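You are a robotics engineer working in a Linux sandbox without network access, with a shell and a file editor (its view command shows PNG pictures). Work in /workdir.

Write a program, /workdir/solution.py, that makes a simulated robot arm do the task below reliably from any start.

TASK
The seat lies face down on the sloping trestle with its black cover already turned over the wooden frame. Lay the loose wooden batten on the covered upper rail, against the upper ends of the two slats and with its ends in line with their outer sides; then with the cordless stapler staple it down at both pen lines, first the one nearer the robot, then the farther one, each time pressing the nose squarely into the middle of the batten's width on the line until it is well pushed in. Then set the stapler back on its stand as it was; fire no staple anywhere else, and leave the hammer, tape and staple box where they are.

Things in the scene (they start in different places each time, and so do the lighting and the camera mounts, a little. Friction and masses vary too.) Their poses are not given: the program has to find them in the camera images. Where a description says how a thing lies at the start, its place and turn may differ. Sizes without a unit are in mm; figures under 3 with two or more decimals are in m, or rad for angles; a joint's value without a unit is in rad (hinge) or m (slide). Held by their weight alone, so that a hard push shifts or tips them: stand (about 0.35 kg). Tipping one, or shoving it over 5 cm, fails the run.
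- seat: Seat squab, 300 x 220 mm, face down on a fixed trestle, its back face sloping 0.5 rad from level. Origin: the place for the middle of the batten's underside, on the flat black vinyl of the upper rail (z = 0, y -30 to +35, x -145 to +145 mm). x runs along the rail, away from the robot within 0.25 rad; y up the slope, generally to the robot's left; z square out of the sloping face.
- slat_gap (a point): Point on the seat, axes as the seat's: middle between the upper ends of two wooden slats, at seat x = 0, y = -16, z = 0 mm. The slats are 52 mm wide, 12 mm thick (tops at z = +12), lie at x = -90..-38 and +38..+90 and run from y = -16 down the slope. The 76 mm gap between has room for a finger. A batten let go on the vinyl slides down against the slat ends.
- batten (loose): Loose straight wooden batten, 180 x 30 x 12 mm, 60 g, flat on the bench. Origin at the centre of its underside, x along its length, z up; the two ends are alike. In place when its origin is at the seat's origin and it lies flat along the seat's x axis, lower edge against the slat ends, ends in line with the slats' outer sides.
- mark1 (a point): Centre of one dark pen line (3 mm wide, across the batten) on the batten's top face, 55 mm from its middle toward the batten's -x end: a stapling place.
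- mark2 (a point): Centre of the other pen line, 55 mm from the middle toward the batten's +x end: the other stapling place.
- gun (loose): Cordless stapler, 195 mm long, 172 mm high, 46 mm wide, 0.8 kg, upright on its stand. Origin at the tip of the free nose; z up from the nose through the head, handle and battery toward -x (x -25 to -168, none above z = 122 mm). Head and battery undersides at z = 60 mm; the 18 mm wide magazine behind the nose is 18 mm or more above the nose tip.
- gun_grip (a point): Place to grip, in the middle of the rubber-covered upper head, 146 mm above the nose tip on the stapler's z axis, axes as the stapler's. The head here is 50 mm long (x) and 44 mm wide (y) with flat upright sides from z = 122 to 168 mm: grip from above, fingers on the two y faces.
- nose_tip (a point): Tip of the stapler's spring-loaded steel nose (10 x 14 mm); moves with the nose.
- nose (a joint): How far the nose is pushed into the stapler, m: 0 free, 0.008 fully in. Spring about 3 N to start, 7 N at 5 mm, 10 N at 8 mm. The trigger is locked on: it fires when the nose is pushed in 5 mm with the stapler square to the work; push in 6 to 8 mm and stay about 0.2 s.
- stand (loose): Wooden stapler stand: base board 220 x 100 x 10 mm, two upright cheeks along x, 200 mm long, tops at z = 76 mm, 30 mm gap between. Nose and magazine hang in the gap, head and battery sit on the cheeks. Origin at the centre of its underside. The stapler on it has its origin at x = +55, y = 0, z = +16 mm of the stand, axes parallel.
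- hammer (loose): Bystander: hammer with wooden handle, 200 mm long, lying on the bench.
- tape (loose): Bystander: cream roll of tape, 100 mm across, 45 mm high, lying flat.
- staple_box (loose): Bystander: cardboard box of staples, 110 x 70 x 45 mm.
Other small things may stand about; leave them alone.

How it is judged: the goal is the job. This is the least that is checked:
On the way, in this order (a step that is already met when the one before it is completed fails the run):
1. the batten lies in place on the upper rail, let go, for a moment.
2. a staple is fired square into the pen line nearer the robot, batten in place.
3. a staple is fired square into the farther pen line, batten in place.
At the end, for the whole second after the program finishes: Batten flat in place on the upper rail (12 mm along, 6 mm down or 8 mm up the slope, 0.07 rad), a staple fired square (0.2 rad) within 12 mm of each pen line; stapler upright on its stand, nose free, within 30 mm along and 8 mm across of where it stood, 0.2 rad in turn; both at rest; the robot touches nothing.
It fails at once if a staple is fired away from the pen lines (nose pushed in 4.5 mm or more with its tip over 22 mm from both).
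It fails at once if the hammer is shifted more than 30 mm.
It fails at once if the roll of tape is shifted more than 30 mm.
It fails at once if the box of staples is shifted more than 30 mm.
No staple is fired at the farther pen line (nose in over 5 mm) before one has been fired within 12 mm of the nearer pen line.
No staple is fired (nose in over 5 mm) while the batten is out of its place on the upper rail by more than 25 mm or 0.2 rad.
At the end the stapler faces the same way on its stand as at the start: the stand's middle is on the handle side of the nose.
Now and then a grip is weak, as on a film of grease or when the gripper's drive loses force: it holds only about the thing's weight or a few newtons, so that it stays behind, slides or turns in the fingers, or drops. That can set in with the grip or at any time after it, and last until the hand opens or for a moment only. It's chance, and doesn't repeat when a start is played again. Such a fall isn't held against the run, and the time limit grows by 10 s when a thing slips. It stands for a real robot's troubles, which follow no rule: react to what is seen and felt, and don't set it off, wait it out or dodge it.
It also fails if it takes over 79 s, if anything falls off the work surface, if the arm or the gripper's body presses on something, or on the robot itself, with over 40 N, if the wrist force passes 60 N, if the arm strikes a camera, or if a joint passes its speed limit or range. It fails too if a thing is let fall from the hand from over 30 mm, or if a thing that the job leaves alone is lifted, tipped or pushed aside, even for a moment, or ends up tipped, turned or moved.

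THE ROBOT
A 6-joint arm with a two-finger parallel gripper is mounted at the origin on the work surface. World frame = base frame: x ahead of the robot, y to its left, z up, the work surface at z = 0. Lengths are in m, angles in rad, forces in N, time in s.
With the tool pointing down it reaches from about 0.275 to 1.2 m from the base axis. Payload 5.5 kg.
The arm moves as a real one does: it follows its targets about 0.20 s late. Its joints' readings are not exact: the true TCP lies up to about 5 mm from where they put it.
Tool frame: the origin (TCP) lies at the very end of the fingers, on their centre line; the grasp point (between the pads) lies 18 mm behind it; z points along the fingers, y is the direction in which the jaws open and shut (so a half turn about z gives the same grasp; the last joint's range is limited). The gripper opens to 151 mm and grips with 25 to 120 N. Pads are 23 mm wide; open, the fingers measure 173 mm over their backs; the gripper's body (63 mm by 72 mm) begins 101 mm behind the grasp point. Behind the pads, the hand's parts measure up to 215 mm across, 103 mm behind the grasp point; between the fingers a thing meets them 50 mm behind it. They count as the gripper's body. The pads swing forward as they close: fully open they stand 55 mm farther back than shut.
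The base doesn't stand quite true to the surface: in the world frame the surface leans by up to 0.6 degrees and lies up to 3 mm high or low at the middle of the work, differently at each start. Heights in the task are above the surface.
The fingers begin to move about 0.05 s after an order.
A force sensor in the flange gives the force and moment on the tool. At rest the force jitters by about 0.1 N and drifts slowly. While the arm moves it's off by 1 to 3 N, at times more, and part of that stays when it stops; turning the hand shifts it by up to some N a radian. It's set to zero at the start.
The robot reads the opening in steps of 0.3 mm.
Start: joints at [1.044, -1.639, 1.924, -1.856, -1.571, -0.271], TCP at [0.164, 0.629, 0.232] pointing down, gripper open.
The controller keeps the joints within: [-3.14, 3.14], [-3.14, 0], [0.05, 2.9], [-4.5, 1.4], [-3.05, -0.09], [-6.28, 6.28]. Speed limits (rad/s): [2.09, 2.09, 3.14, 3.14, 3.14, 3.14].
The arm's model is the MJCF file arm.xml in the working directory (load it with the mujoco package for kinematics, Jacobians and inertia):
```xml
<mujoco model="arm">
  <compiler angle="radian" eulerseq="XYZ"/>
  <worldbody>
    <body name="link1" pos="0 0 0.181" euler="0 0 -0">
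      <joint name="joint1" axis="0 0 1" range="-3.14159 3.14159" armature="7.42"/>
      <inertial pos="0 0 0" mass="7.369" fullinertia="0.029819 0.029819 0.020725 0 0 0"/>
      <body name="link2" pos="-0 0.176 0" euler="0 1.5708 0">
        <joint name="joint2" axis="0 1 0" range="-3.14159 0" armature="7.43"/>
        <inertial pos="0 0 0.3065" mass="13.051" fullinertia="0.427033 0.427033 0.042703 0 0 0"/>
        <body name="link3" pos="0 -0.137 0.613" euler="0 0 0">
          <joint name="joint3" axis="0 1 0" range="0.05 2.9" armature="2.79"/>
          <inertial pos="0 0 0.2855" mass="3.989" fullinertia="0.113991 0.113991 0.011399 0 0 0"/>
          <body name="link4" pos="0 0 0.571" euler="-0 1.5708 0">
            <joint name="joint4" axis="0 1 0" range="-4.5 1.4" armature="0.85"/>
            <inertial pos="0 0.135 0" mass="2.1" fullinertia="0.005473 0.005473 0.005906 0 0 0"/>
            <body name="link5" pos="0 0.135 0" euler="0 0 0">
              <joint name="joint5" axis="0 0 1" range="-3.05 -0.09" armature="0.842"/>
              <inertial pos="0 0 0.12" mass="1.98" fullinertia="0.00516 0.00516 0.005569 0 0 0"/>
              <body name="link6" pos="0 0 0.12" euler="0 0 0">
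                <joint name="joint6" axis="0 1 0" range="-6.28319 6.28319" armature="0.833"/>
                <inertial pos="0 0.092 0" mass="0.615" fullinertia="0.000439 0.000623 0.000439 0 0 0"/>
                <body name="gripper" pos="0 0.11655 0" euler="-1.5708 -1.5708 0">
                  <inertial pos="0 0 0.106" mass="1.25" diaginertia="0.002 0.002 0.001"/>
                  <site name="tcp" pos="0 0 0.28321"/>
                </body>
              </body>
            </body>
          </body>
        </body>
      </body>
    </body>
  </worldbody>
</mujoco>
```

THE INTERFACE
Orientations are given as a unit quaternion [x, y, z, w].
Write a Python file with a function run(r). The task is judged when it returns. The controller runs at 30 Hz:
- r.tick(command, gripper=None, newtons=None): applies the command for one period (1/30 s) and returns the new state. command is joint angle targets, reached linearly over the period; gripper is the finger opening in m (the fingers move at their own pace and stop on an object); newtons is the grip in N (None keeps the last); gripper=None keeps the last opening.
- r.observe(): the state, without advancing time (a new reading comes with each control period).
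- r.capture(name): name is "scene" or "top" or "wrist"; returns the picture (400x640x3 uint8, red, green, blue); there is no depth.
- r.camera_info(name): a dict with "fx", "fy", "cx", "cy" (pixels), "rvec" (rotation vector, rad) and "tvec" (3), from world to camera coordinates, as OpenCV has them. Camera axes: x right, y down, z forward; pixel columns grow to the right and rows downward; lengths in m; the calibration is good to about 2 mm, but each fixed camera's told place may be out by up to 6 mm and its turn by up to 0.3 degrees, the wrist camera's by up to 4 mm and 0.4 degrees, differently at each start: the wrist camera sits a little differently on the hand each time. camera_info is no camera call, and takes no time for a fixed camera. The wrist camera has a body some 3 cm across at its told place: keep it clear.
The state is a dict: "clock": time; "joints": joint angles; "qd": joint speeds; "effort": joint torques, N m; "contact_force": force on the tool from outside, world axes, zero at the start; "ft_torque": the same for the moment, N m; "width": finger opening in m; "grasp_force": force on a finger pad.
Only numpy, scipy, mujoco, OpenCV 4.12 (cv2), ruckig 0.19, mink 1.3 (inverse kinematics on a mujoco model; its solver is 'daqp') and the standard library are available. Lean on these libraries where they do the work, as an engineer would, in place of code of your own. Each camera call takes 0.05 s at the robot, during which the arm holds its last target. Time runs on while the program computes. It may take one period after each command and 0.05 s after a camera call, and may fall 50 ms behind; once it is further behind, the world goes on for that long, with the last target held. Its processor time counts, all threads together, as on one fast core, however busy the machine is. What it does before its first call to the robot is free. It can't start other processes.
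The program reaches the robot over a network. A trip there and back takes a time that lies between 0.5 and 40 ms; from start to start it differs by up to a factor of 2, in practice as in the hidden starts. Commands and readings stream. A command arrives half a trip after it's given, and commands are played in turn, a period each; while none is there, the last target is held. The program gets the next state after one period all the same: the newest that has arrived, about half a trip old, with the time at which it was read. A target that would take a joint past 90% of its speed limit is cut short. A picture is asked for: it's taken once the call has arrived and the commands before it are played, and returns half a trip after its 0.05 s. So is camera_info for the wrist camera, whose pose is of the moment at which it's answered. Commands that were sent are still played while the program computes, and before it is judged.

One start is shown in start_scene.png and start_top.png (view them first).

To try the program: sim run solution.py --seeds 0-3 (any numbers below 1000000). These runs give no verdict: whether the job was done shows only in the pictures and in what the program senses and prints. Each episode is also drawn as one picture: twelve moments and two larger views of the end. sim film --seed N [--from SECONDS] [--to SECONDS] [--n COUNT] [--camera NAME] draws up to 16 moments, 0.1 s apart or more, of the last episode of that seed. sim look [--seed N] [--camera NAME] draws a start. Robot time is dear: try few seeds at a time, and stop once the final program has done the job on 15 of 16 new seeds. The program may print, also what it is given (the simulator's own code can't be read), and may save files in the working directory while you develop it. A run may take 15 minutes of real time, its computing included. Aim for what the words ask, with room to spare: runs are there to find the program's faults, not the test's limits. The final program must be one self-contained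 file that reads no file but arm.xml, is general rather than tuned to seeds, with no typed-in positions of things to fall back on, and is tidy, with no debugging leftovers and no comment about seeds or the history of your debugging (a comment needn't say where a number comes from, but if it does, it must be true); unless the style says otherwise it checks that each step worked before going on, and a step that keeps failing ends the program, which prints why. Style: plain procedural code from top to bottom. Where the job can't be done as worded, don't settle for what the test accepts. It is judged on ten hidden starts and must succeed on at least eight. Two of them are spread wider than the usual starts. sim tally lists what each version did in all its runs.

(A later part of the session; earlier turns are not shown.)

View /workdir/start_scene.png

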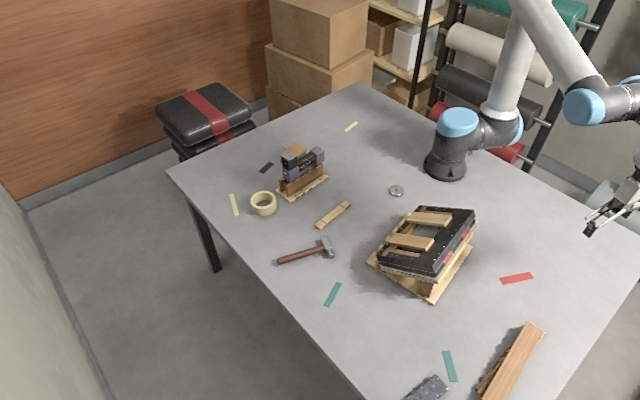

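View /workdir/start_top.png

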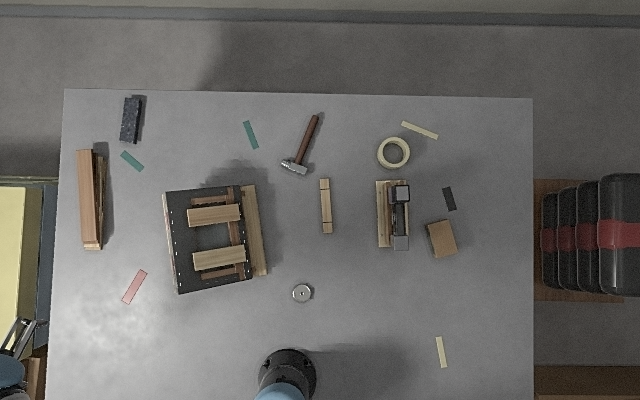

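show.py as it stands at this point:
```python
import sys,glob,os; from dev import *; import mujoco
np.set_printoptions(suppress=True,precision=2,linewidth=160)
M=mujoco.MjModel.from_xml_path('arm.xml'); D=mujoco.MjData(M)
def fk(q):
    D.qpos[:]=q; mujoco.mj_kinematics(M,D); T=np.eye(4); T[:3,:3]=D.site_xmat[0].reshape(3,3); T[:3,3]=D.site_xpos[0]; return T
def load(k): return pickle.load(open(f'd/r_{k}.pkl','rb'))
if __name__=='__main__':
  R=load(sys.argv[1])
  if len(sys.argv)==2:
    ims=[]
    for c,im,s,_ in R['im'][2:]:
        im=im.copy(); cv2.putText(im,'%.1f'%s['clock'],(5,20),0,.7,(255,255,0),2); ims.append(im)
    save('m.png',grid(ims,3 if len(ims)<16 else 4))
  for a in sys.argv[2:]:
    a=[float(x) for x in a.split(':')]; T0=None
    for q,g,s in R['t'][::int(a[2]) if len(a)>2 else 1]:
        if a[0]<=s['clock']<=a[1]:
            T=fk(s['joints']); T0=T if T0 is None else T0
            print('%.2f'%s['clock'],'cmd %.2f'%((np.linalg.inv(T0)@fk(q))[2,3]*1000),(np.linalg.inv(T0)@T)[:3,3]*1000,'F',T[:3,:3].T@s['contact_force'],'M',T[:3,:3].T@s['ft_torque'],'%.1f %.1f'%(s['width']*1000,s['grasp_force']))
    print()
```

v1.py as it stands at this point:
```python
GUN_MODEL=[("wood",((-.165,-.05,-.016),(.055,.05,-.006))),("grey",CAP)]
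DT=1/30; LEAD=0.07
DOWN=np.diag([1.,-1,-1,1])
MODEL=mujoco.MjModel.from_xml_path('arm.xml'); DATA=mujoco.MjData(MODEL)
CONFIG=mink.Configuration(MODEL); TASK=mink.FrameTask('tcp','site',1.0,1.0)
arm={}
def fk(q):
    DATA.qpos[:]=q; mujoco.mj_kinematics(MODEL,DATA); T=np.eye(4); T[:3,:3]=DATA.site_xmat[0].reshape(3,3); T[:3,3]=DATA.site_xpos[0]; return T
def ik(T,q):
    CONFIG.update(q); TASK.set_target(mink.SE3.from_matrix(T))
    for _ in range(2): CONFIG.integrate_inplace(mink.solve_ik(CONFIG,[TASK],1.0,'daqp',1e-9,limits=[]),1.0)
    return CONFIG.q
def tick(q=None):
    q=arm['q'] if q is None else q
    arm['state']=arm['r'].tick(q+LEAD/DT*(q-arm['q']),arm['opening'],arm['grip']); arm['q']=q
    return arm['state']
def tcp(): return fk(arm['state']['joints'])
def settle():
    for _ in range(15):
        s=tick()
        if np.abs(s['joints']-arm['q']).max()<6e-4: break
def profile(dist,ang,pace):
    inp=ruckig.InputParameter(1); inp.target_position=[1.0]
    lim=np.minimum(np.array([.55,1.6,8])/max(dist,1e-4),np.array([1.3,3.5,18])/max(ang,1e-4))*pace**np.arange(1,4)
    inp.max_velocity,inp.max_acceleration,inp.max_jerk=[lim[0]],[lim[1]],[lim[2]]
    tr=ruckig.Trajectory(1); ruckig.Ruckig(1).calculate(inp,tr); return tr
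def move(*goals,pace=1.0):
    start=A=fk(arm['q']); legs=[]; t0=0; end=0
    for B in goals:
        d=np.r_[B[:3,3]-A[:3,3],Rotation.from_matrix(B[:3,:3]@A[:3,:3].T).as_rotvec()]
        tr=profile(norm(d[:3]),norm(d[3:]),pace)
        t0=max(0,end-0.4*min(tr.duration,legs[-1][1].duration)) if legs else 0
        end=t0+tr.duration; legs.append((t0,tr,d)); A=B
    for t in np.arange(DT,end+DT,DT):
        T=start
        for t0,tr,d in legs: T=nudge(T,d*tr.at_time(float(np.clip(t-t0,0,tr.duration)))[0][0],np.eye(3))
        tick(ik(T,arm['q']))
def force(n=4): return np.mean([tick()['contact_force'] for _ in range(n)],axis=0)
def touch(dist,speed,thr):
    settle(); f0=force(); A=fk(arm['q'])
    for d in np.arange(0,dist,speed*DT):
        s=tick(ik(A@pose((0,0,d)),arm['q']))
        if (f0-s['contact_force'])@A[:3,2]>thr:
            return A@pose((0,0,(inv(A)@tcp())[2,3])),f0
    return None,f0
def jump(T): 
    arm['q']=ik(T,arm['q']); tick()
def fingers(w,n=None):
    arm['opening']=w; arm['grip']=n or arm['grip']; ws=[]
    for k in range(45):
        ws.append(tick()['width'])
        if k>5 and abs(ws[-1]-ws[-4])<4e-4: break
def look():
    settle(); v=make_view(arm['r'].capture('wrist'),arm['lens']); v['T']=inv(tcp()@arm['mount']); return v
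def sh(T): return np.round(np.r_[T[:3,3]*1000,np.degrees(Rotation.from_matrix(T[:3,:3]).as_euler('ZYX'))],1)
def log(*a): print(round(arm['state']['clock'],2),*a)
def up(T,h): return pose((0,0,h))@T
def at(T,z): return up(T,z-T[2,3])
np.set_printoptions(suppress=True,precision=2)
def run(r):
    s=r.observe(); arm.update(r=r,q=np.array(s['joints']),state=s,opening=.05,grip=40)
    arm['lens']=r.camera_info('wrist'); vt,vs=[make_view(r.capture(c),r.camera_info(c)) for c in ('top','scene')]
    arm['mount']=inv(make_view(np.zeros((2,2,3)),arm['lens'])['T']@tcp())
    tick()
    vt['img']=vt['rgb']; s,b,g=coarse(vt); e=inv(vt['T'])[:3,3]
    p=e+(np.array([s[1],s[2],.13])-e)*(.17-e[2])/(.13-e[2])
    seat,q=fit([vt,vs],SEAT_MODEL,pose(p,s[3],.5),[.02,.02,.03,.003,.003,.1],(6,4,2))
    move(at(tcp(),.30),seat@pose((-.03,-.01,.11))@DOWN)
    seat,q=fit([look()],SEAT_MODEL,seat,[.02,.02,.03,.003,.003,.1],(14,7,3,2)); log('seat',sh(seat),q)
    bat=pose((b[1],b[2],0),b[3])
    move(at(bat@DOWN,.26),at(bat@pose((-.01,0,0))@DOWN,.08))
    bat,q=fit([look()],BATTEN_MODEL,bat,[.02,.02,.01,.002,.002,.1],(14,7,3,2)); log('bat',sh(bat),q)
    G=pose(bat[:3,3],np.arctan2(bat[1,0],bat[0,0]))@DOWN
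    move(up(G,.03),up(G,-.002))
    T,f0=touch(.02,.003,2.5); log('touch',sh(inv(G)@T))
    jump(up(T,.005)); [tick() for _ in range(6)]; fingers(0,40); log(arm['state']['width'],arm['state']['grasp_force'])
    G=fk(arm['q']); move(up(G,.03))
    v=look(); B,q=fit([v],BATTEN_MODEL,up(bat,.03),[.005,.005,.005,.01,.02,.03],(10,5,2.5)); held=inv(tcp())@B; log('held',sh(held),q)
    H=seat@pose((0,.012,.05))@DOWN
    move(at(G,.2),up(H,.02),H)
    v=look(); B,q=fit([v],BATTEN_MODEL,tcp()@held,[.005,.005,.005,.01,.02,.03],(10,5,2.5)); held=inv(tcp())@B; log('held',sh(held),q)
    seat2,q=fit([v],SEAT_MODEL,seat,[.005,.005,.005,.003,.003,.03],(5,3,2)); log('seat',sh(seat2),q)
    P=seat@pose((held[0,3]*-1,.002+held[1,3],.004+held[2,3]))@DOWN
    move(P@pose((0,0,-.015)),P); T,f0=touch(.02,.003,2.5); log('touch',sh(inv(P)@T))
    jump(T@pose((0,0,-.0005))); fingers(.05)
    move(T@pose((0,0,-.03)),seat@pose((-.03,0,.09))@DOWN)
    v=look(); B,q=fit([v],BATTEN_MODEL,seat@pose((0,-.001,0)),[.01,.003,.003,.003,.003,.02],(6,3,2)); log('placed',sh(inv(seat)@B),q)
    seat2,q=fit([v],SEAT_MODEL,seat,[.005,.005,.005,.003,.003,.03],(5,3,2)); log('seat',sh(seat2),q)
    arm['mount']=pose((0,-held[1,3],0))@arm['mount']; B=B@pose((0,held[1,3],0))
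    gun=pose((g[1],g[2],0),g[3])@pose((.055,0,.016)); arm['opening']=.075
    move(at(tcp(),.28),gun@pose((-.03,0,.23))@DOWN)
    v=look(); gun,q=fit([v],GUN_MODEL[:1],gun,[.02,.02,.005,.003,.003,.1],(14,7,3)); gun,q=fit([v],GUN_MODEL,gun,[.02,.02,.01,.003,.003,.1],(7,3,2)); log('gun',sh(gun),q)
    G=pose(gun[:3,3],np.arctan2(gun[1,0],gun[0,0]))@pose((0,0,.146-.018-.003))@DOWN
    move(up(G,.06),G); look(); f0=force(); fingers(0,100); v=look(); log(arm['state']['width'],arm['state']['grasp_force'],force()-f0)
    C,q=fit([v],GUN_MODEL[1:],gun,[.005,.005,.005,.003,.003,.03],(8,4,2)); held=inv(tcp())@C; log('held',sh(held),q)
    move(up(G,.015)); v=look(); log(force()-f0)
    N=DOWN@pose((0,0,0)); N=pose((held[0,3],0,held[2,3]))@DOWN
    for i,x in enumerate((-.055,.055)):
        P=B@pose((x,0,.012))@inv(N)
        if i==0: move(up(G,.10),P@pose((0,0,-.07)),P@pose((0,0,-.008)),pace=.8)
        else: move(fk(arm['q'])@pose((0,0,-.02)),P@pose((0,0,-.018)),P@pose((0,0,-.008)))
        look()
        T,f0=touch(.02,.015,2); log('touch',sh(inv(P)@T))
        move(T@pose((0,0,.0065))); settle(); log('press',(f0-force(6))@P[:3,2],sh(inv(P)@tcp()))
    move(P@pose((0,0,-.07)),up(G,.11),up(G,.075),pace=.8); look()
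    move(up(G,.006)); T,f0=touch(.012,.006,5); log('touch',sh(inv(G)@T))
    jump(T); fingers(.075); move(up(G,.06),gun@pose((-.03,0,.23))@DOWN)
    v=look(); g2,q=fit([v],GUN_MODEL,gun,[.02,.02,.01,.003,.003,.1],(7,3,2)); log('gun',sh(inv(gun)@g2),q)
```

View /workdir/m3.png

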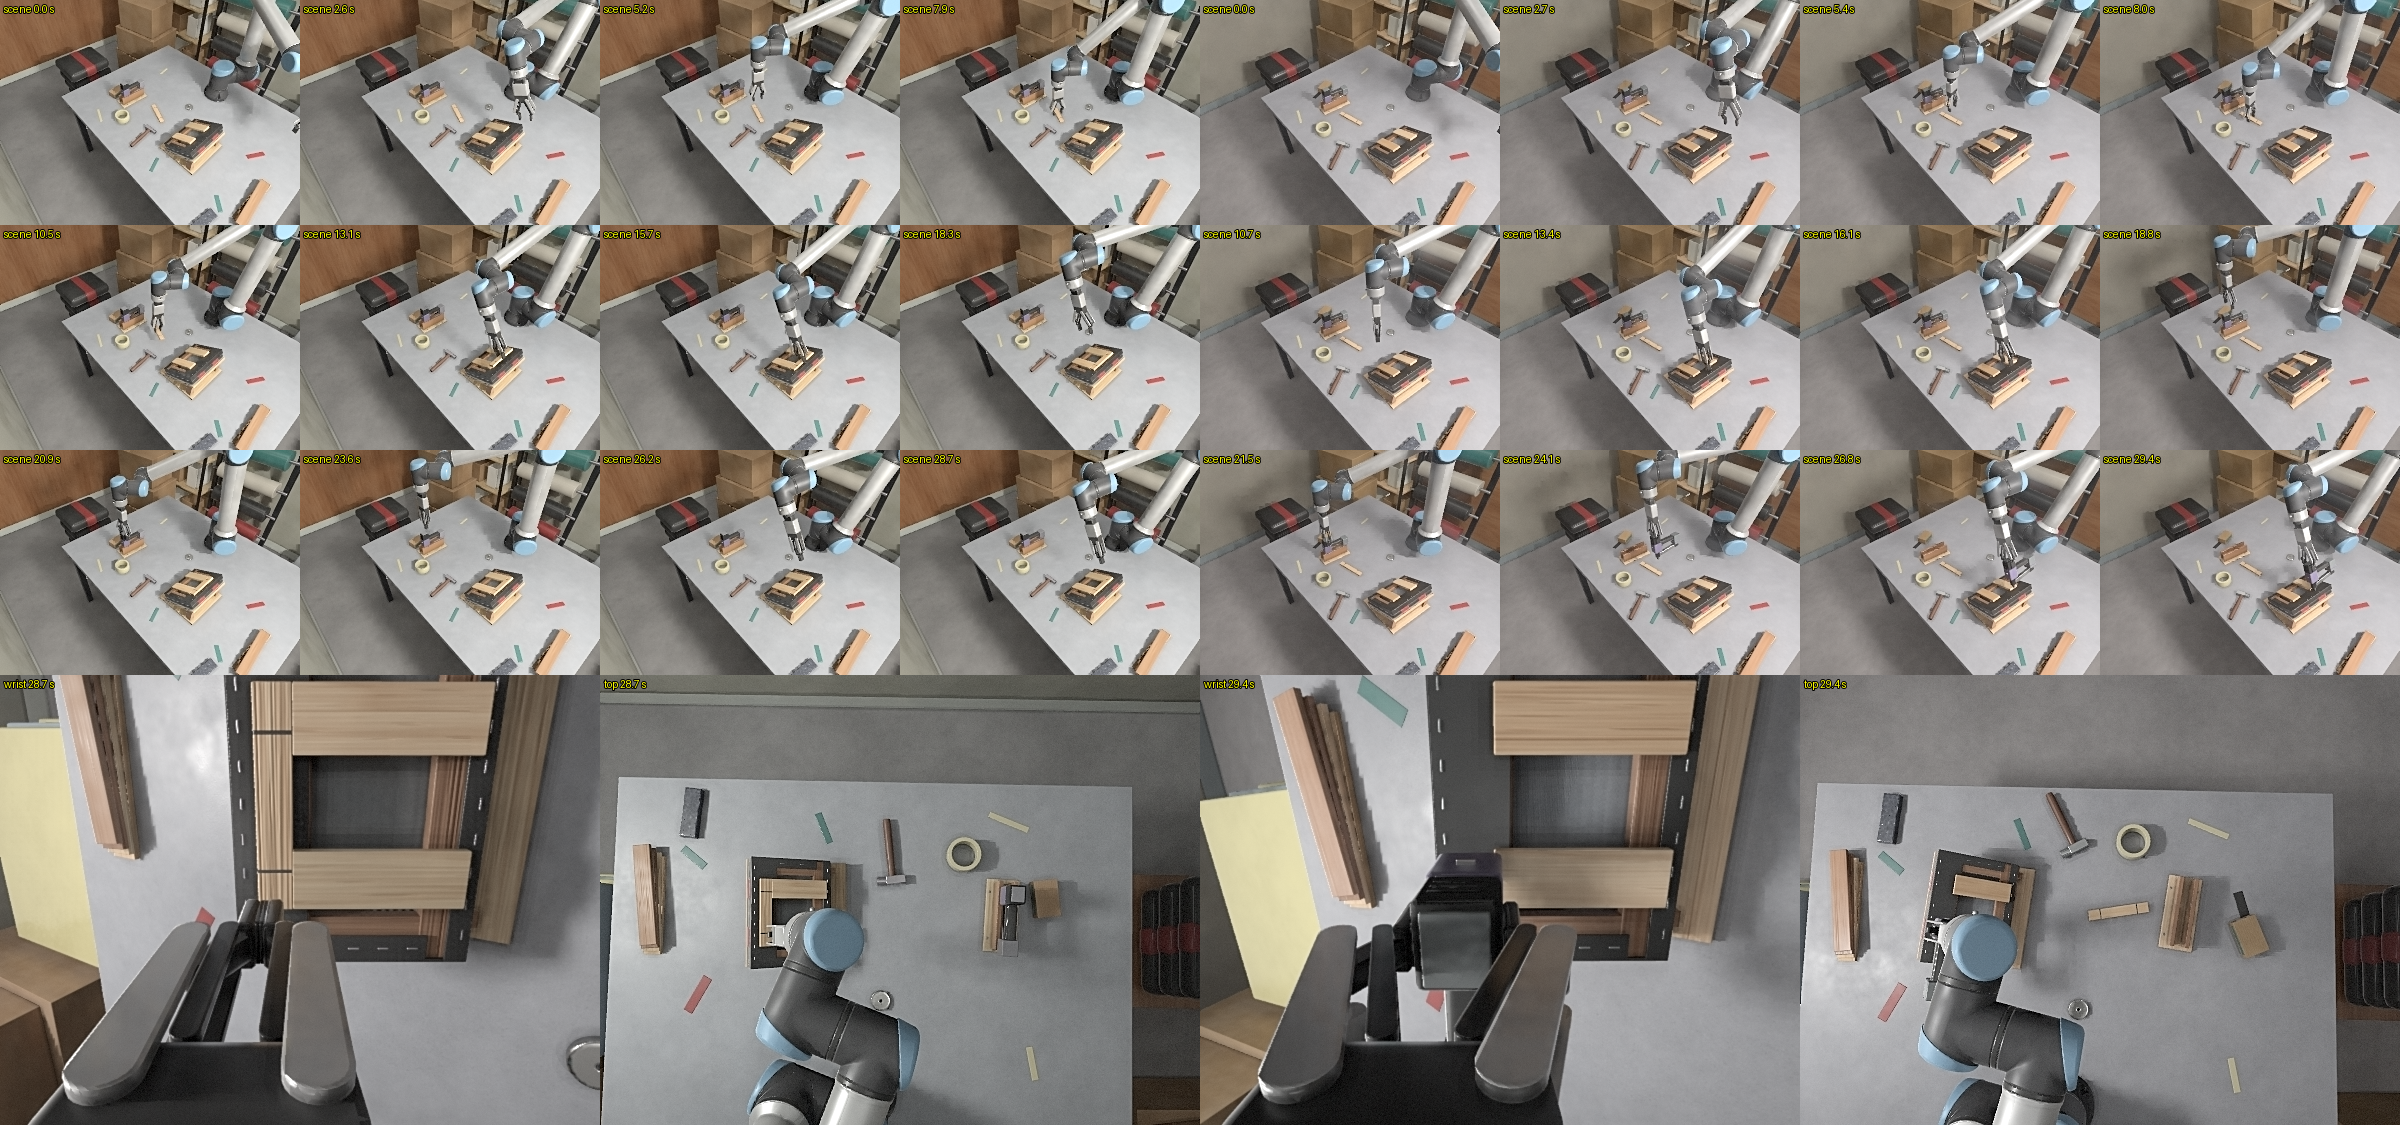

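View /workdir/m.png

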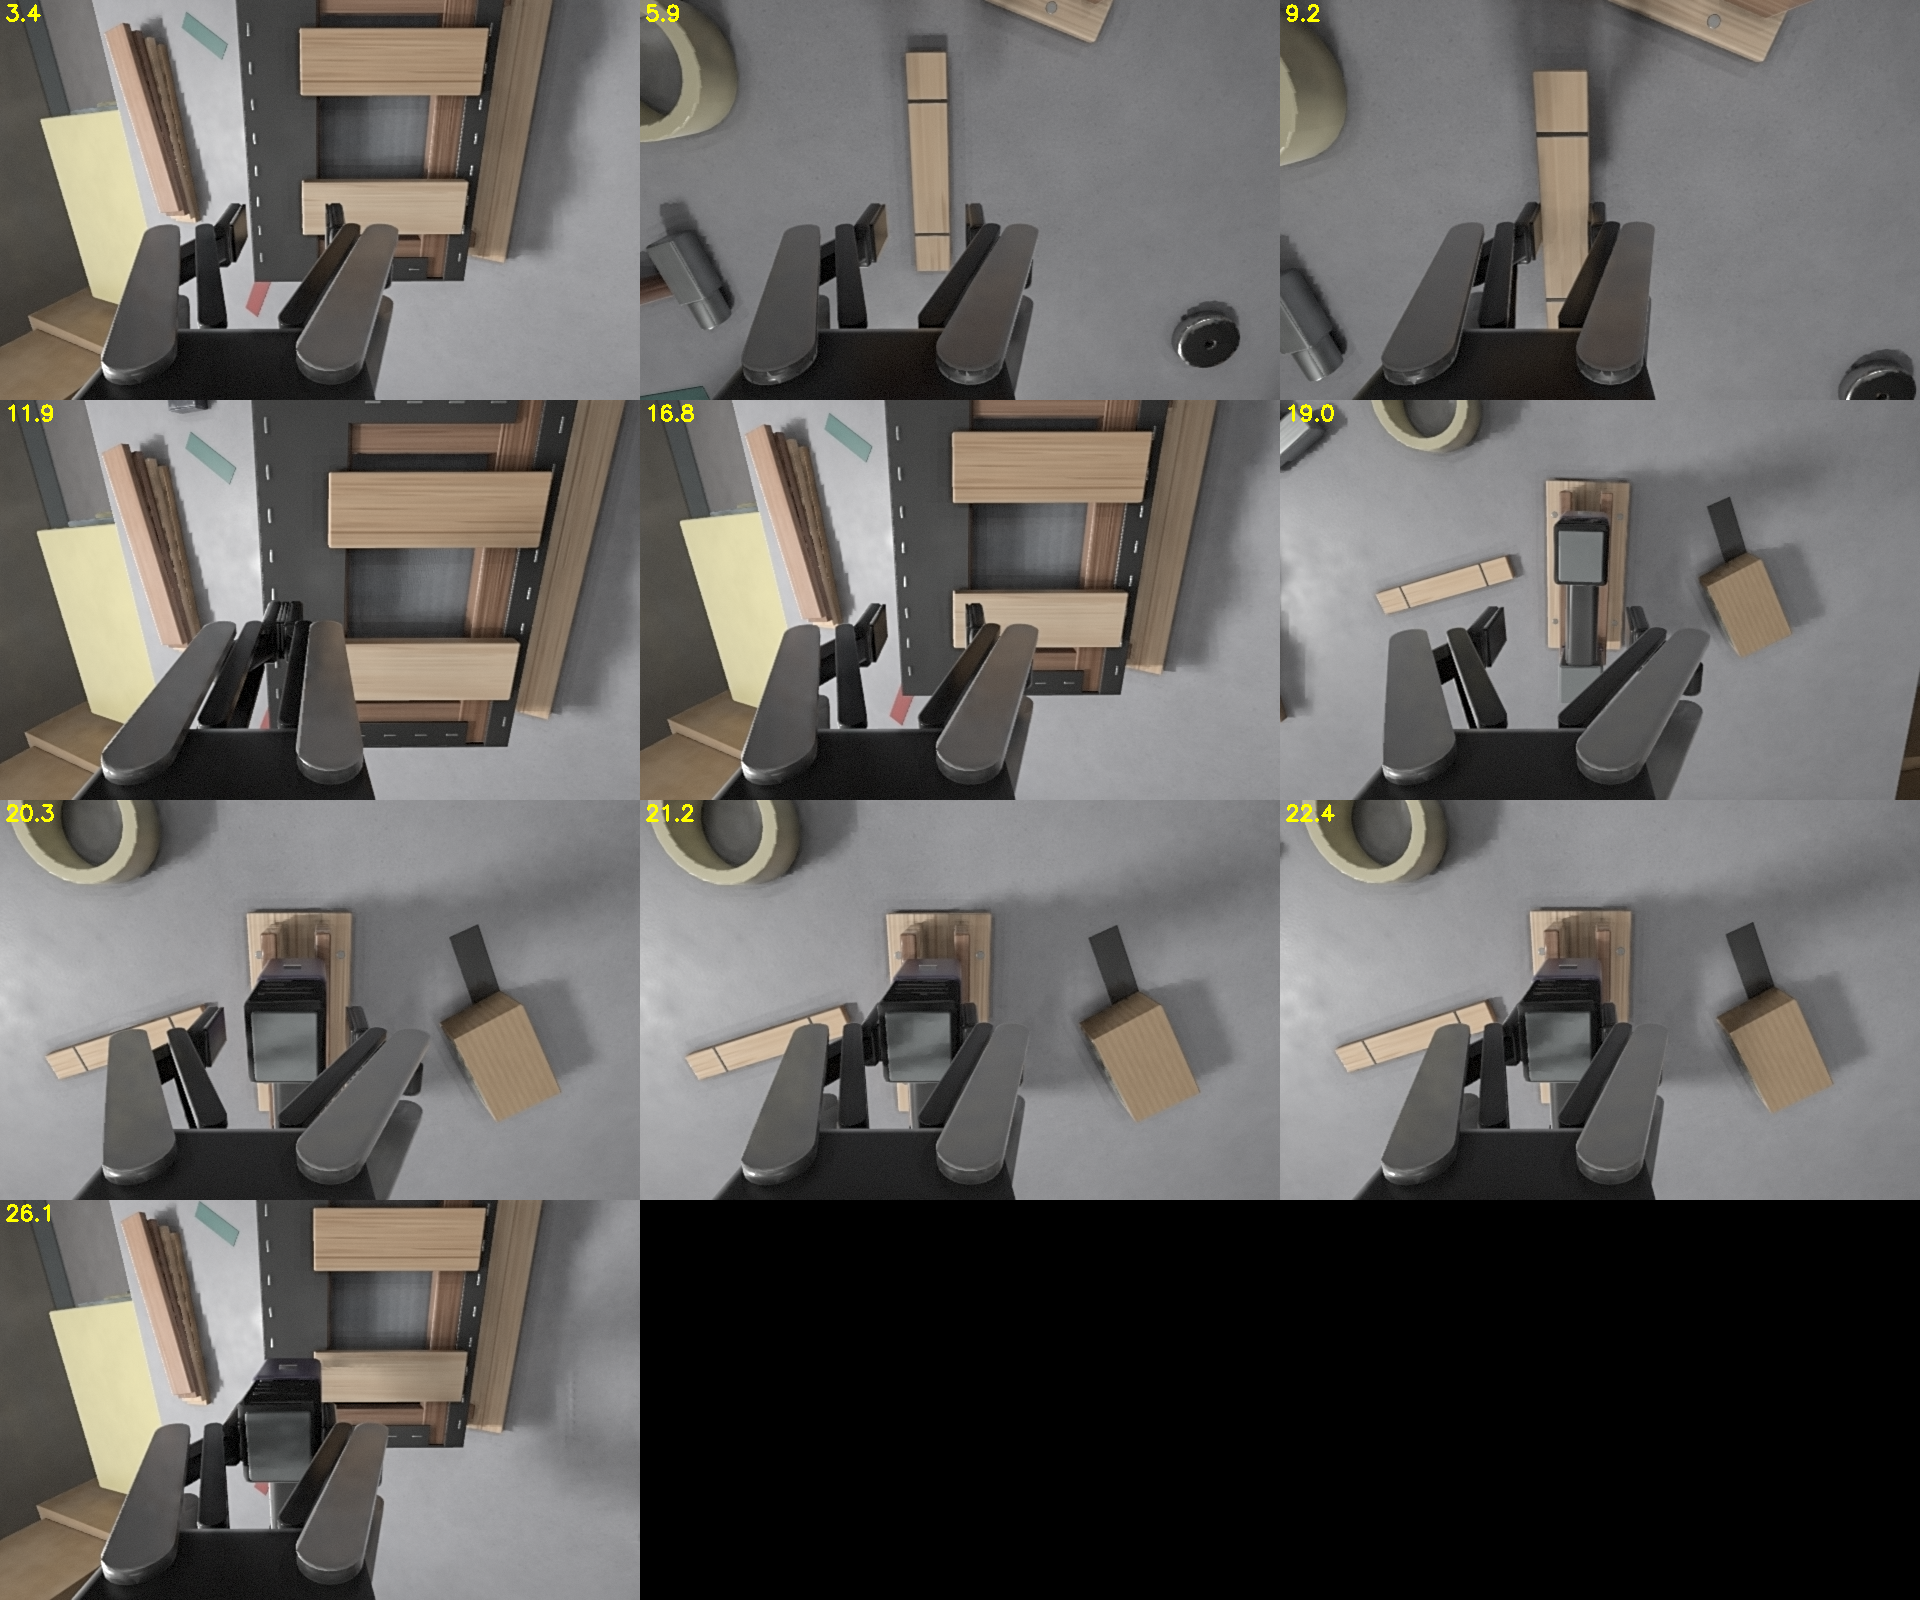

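```bash
cd /workdir; python - <<'E'
from show import *
for f in sorted(glob.glob('d/r_*')):
    R=pickle.load(open(f,'rb')); ev=[]; last=None
    for q,g,s in R['t']:
        st=None if g!=0 else (int(round(s['grasp_force']/15)*15))
        if st!=last: ev.append((round(s['clock'],1),st)); last=st
    print(f,ev)
E
python show.py 13171584_1189 38.6:40:3; python show.py 13171584_1189
python - <<'E'
s=open('v1.py').read()
a=s.index("    move(at(tcp(),.30)"); 
s=s[:a]+'''    gun=pose((g[1],g[2],0),g[3])@pose((.055,0,.016)); arm['opening']=.075
    move(at(tcp(),.33),gun@pose((-.03,0,.31))@DOWN,gun@pose((-.03,0,.23))@DOWN)
    v=look(); gun,q=fit([v],GUN_MODEL[:1],gun,[.02,.02,.005,.003,.003,.1],(14,7,3)); gun,q=fit([v],GUN_MODEL,gun,[.02,.02,.01,.003,.003,.1],(7,3,2)); log('gun',sh(gun),q)
    G=pose(gun[:3,3],np.arctan2(gun[1,0],gun[0,0])); move(G@pose((0,0,.19))@DOWN); arm['opening']=.056
    for dx,dz,p in ((0,0,0),(0,.012,.1),(.005,.025,.25),(0,.015,.5),(-.005,.01,-.2)):
        move(G@pose((dx,0,.146+dz),pitch=p)@pose((0,0,-.021))@DOWN); look(); log(sh(inv(tcp())@gun))
    move(G@pose((0,0,.22))@DOWN)
    move(G@pose((0.0,0,.28))@DOWN,G@pose((0,.0,.1),roll=-.75)@pose((-.07,0,.17))@DOWN); look()
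'''
open('v2.py','w').write(s)
E
(cat head.py; sed -n '/^CELL/,/^if __name__/p' coarse.py | sed '$d'; cat vis.py v2.py harness.py) > try.py; sim run try.py --seeds 6-7
```

View /workdir/m.png

```text
d/r_09445260_1193.pkl [(8.8, 0), (8.9, 45), (16.4, None), (21.9, 0), (22.1, 75), (22.2, 105), (40.1, None)]
d/r_10730919_1113.pkl [(7.6, 0), (7.8, 45), (13.4, None), (18.8, 0), (19.1, 75), (19.1, 105), (37.5, None)]
d/r_10816188_769.pkl [(8.9, 0), (9.1, 45), (15.7, None), (21.1, 0), (21.4, 75), (21.4, 105), (21.7, 45), (21.7, 30), (22.2, 15), (22.4, 30), (23.1, 0)]
d/r_10970322_1122.pkl [(7.9, 0), (8.1, 45), (13.7, None), (19.2, 0), (19.5, 75), (19.5, 105), (37.7, None)]
d/r_11385192_790.pkl [(8.1, 0), (8.3, 45), (8.6, 15), (9.6, 0), (15.1, None), (20.5, 0), (20.8, 105), (21.1, 75), (21.2, 60), (21.6, 105)]
d/r_11698027_1127.pkl [(8.5, 0), (8.6, 15), (8.7, 45), (15.2, None), (20.6, 0), (20.9, 75), (20.9, 105), (38.0, None)]
d/r_13108741_1094.pkl [(8.0, 0), (8.2, 45), (14.2, None), (19.3, 0), (19.6, 75), (19.6, 105), (36.8, None)]
d/r_13171584_1189.pkl [(9.1, 0), (9.3, 45), (18.3, None), (23.6, 0), (23.8, 75), (23.9, 105), (24.7, 90), (24.7, 60), (25.0, 105), (40.0, None)]
d/r_14438741_1202.pkl [(8.0, 0), (8.2, 30), (8.3, 45), (16.8, None), (22.4, 0), (22.6, 45), (22.6, 105), (40.4, None)]
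38.68 cmd 36.57 [0. 0. 0.] F [3.82 4.94 4.42] M [-0.18  0.21 -0.2 ] 41.2 104.0
38.78 cmd 56.75 [ 0.07  0.08 14.52] F [3.56 4.48 6.19] M [-0.18  0.21 -0.18] 41.2 104.0
38.88 cmd 65.45 [-0.2  -0.08 34.1 ] F [4.5  4.96 8.29] M [-0.18  0.21 -0.2 ] 41.2 103.9
38.98 cmd 63.36 [-0.64 -0.3  51.38] F [ 3.1   4.73 11.61] M [-0.19  0.22 -0.18] 41.2 103.9
39.08 cmd 62.23 [-0.88 -0.47 60.25] F [2.49 3.63 9.88] M [-0.16  0.18 -0.2 ] 41.2 103.9
39.18 cmd 62.23 [-0.12 -0.02 61.63] F [-0.41  2.74 -8.16] M [ 0.6  -1.34 -0.17] 41.2 105.8
39.28 cmd 62.23 [ 0.19  0.17 61.68] F [-1.06  2.74 -9.81] M [ 0.61 -1.64 -0.18] 41.2 106.0
39.38 cmd 62.23 [ 0.27  0.2  61.67] F [ -1.22   2.63 -10.18] M [ 0.66 -1.73 -0.19] 41.2 106.1
39.48 cmd 62.23 [ 0.3   0.26 61.66] F [ -1.17   2.53 -10.61] M [ 0.67 -1.75 -0.18] 41.2 106.1
39.58 cmd 62.23 [ 0.32  0.26 61.64] F [ -1.63   2.85 -10.48] M [ 0.69 -1.79 -0.19] 41.2 106.1
39.68 cmd 62.23 [ 0.3   0.25 61.67] F [ -1.87   2.7  -10.91] M [ 0.71 -1.78 -0.18] 41.2 106.1
39.78 cmd 63.05 [ 0.32  0.24 61.66] F [ -1.43   2.54 -10.78] M [ 0.71 -1.78 -0.19] 41.2 106.1
39.88 cmd 63.65 [ 0.38  0.27 61.74] F [ -2.88   1.82 -16.04] M [ 0.96 -2.39 -0.19] 41.2 106.9
39.98 cmd 61.74 [ 0.68  0.45 61.83] F [ -3.22   1.97 -20.76] M [ 1.13 -2.66 -0.18] 41.2 107.3

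seed 6: ran (14.51 s, 0.86 s of it while the program computed)
  peaks (forces smoothed over 0.04 s; joint_speed as a share of its limit): {'wrist_N': 2.93, 'joint_speed': 0.74}
  printed:
    4.38 gun [ 520.  -246.4   22.3  -12.6    0.5    0.1] 0.912
    5.96 [   0.1    0.   125.1    0.    -0.5 -179.9]
    6.87 [  15.6   -0.   136.2    0.     5.2 -179.9]
    7.88 [  37.3   -0.   145.9    0.    13.8 -179.9]
    9.0 [  77.1    0.   120.3    0.    28.1 -179.9]
    10.47 [ -26.    -0.   132.9   -0.   -11.9 -179.9]
    rec 13171584_349
seed 7: ran (14.57 s, 0.82 s of it while the program computed)
  peaks (forces smoothed over 0.04 s; joint_speed as a share of its limit): {'wrist_N': 2.92, 'joint_speed': 0.67}
  printed:
    4.58 gun [ 622.8 -347.6   17.5   -7.7   -0.1    0.4] 0.9032258064516129
    6.12 [   0.1    0.1  125.2   -0.     0.1 -179.6]
    7.02 [  15.6   -0.   136.2    0.     5.8 -179.6]
    8.03 [  37.3   -0.   145.9   -0.    14.4 -179.6]
    9.12 [  77.1   -0.   120.3    0.    28.7 -179.6]
    10.59 [ -26.    -0.   132.9   -0.   -11.4 -179.6]
    rec 11385192_354
seed 6 drawn, picture: /workdir/pics/film_37_6.png
seed 7 drawn, picture: /workdir/pics/film_37_7.png
2 run
```

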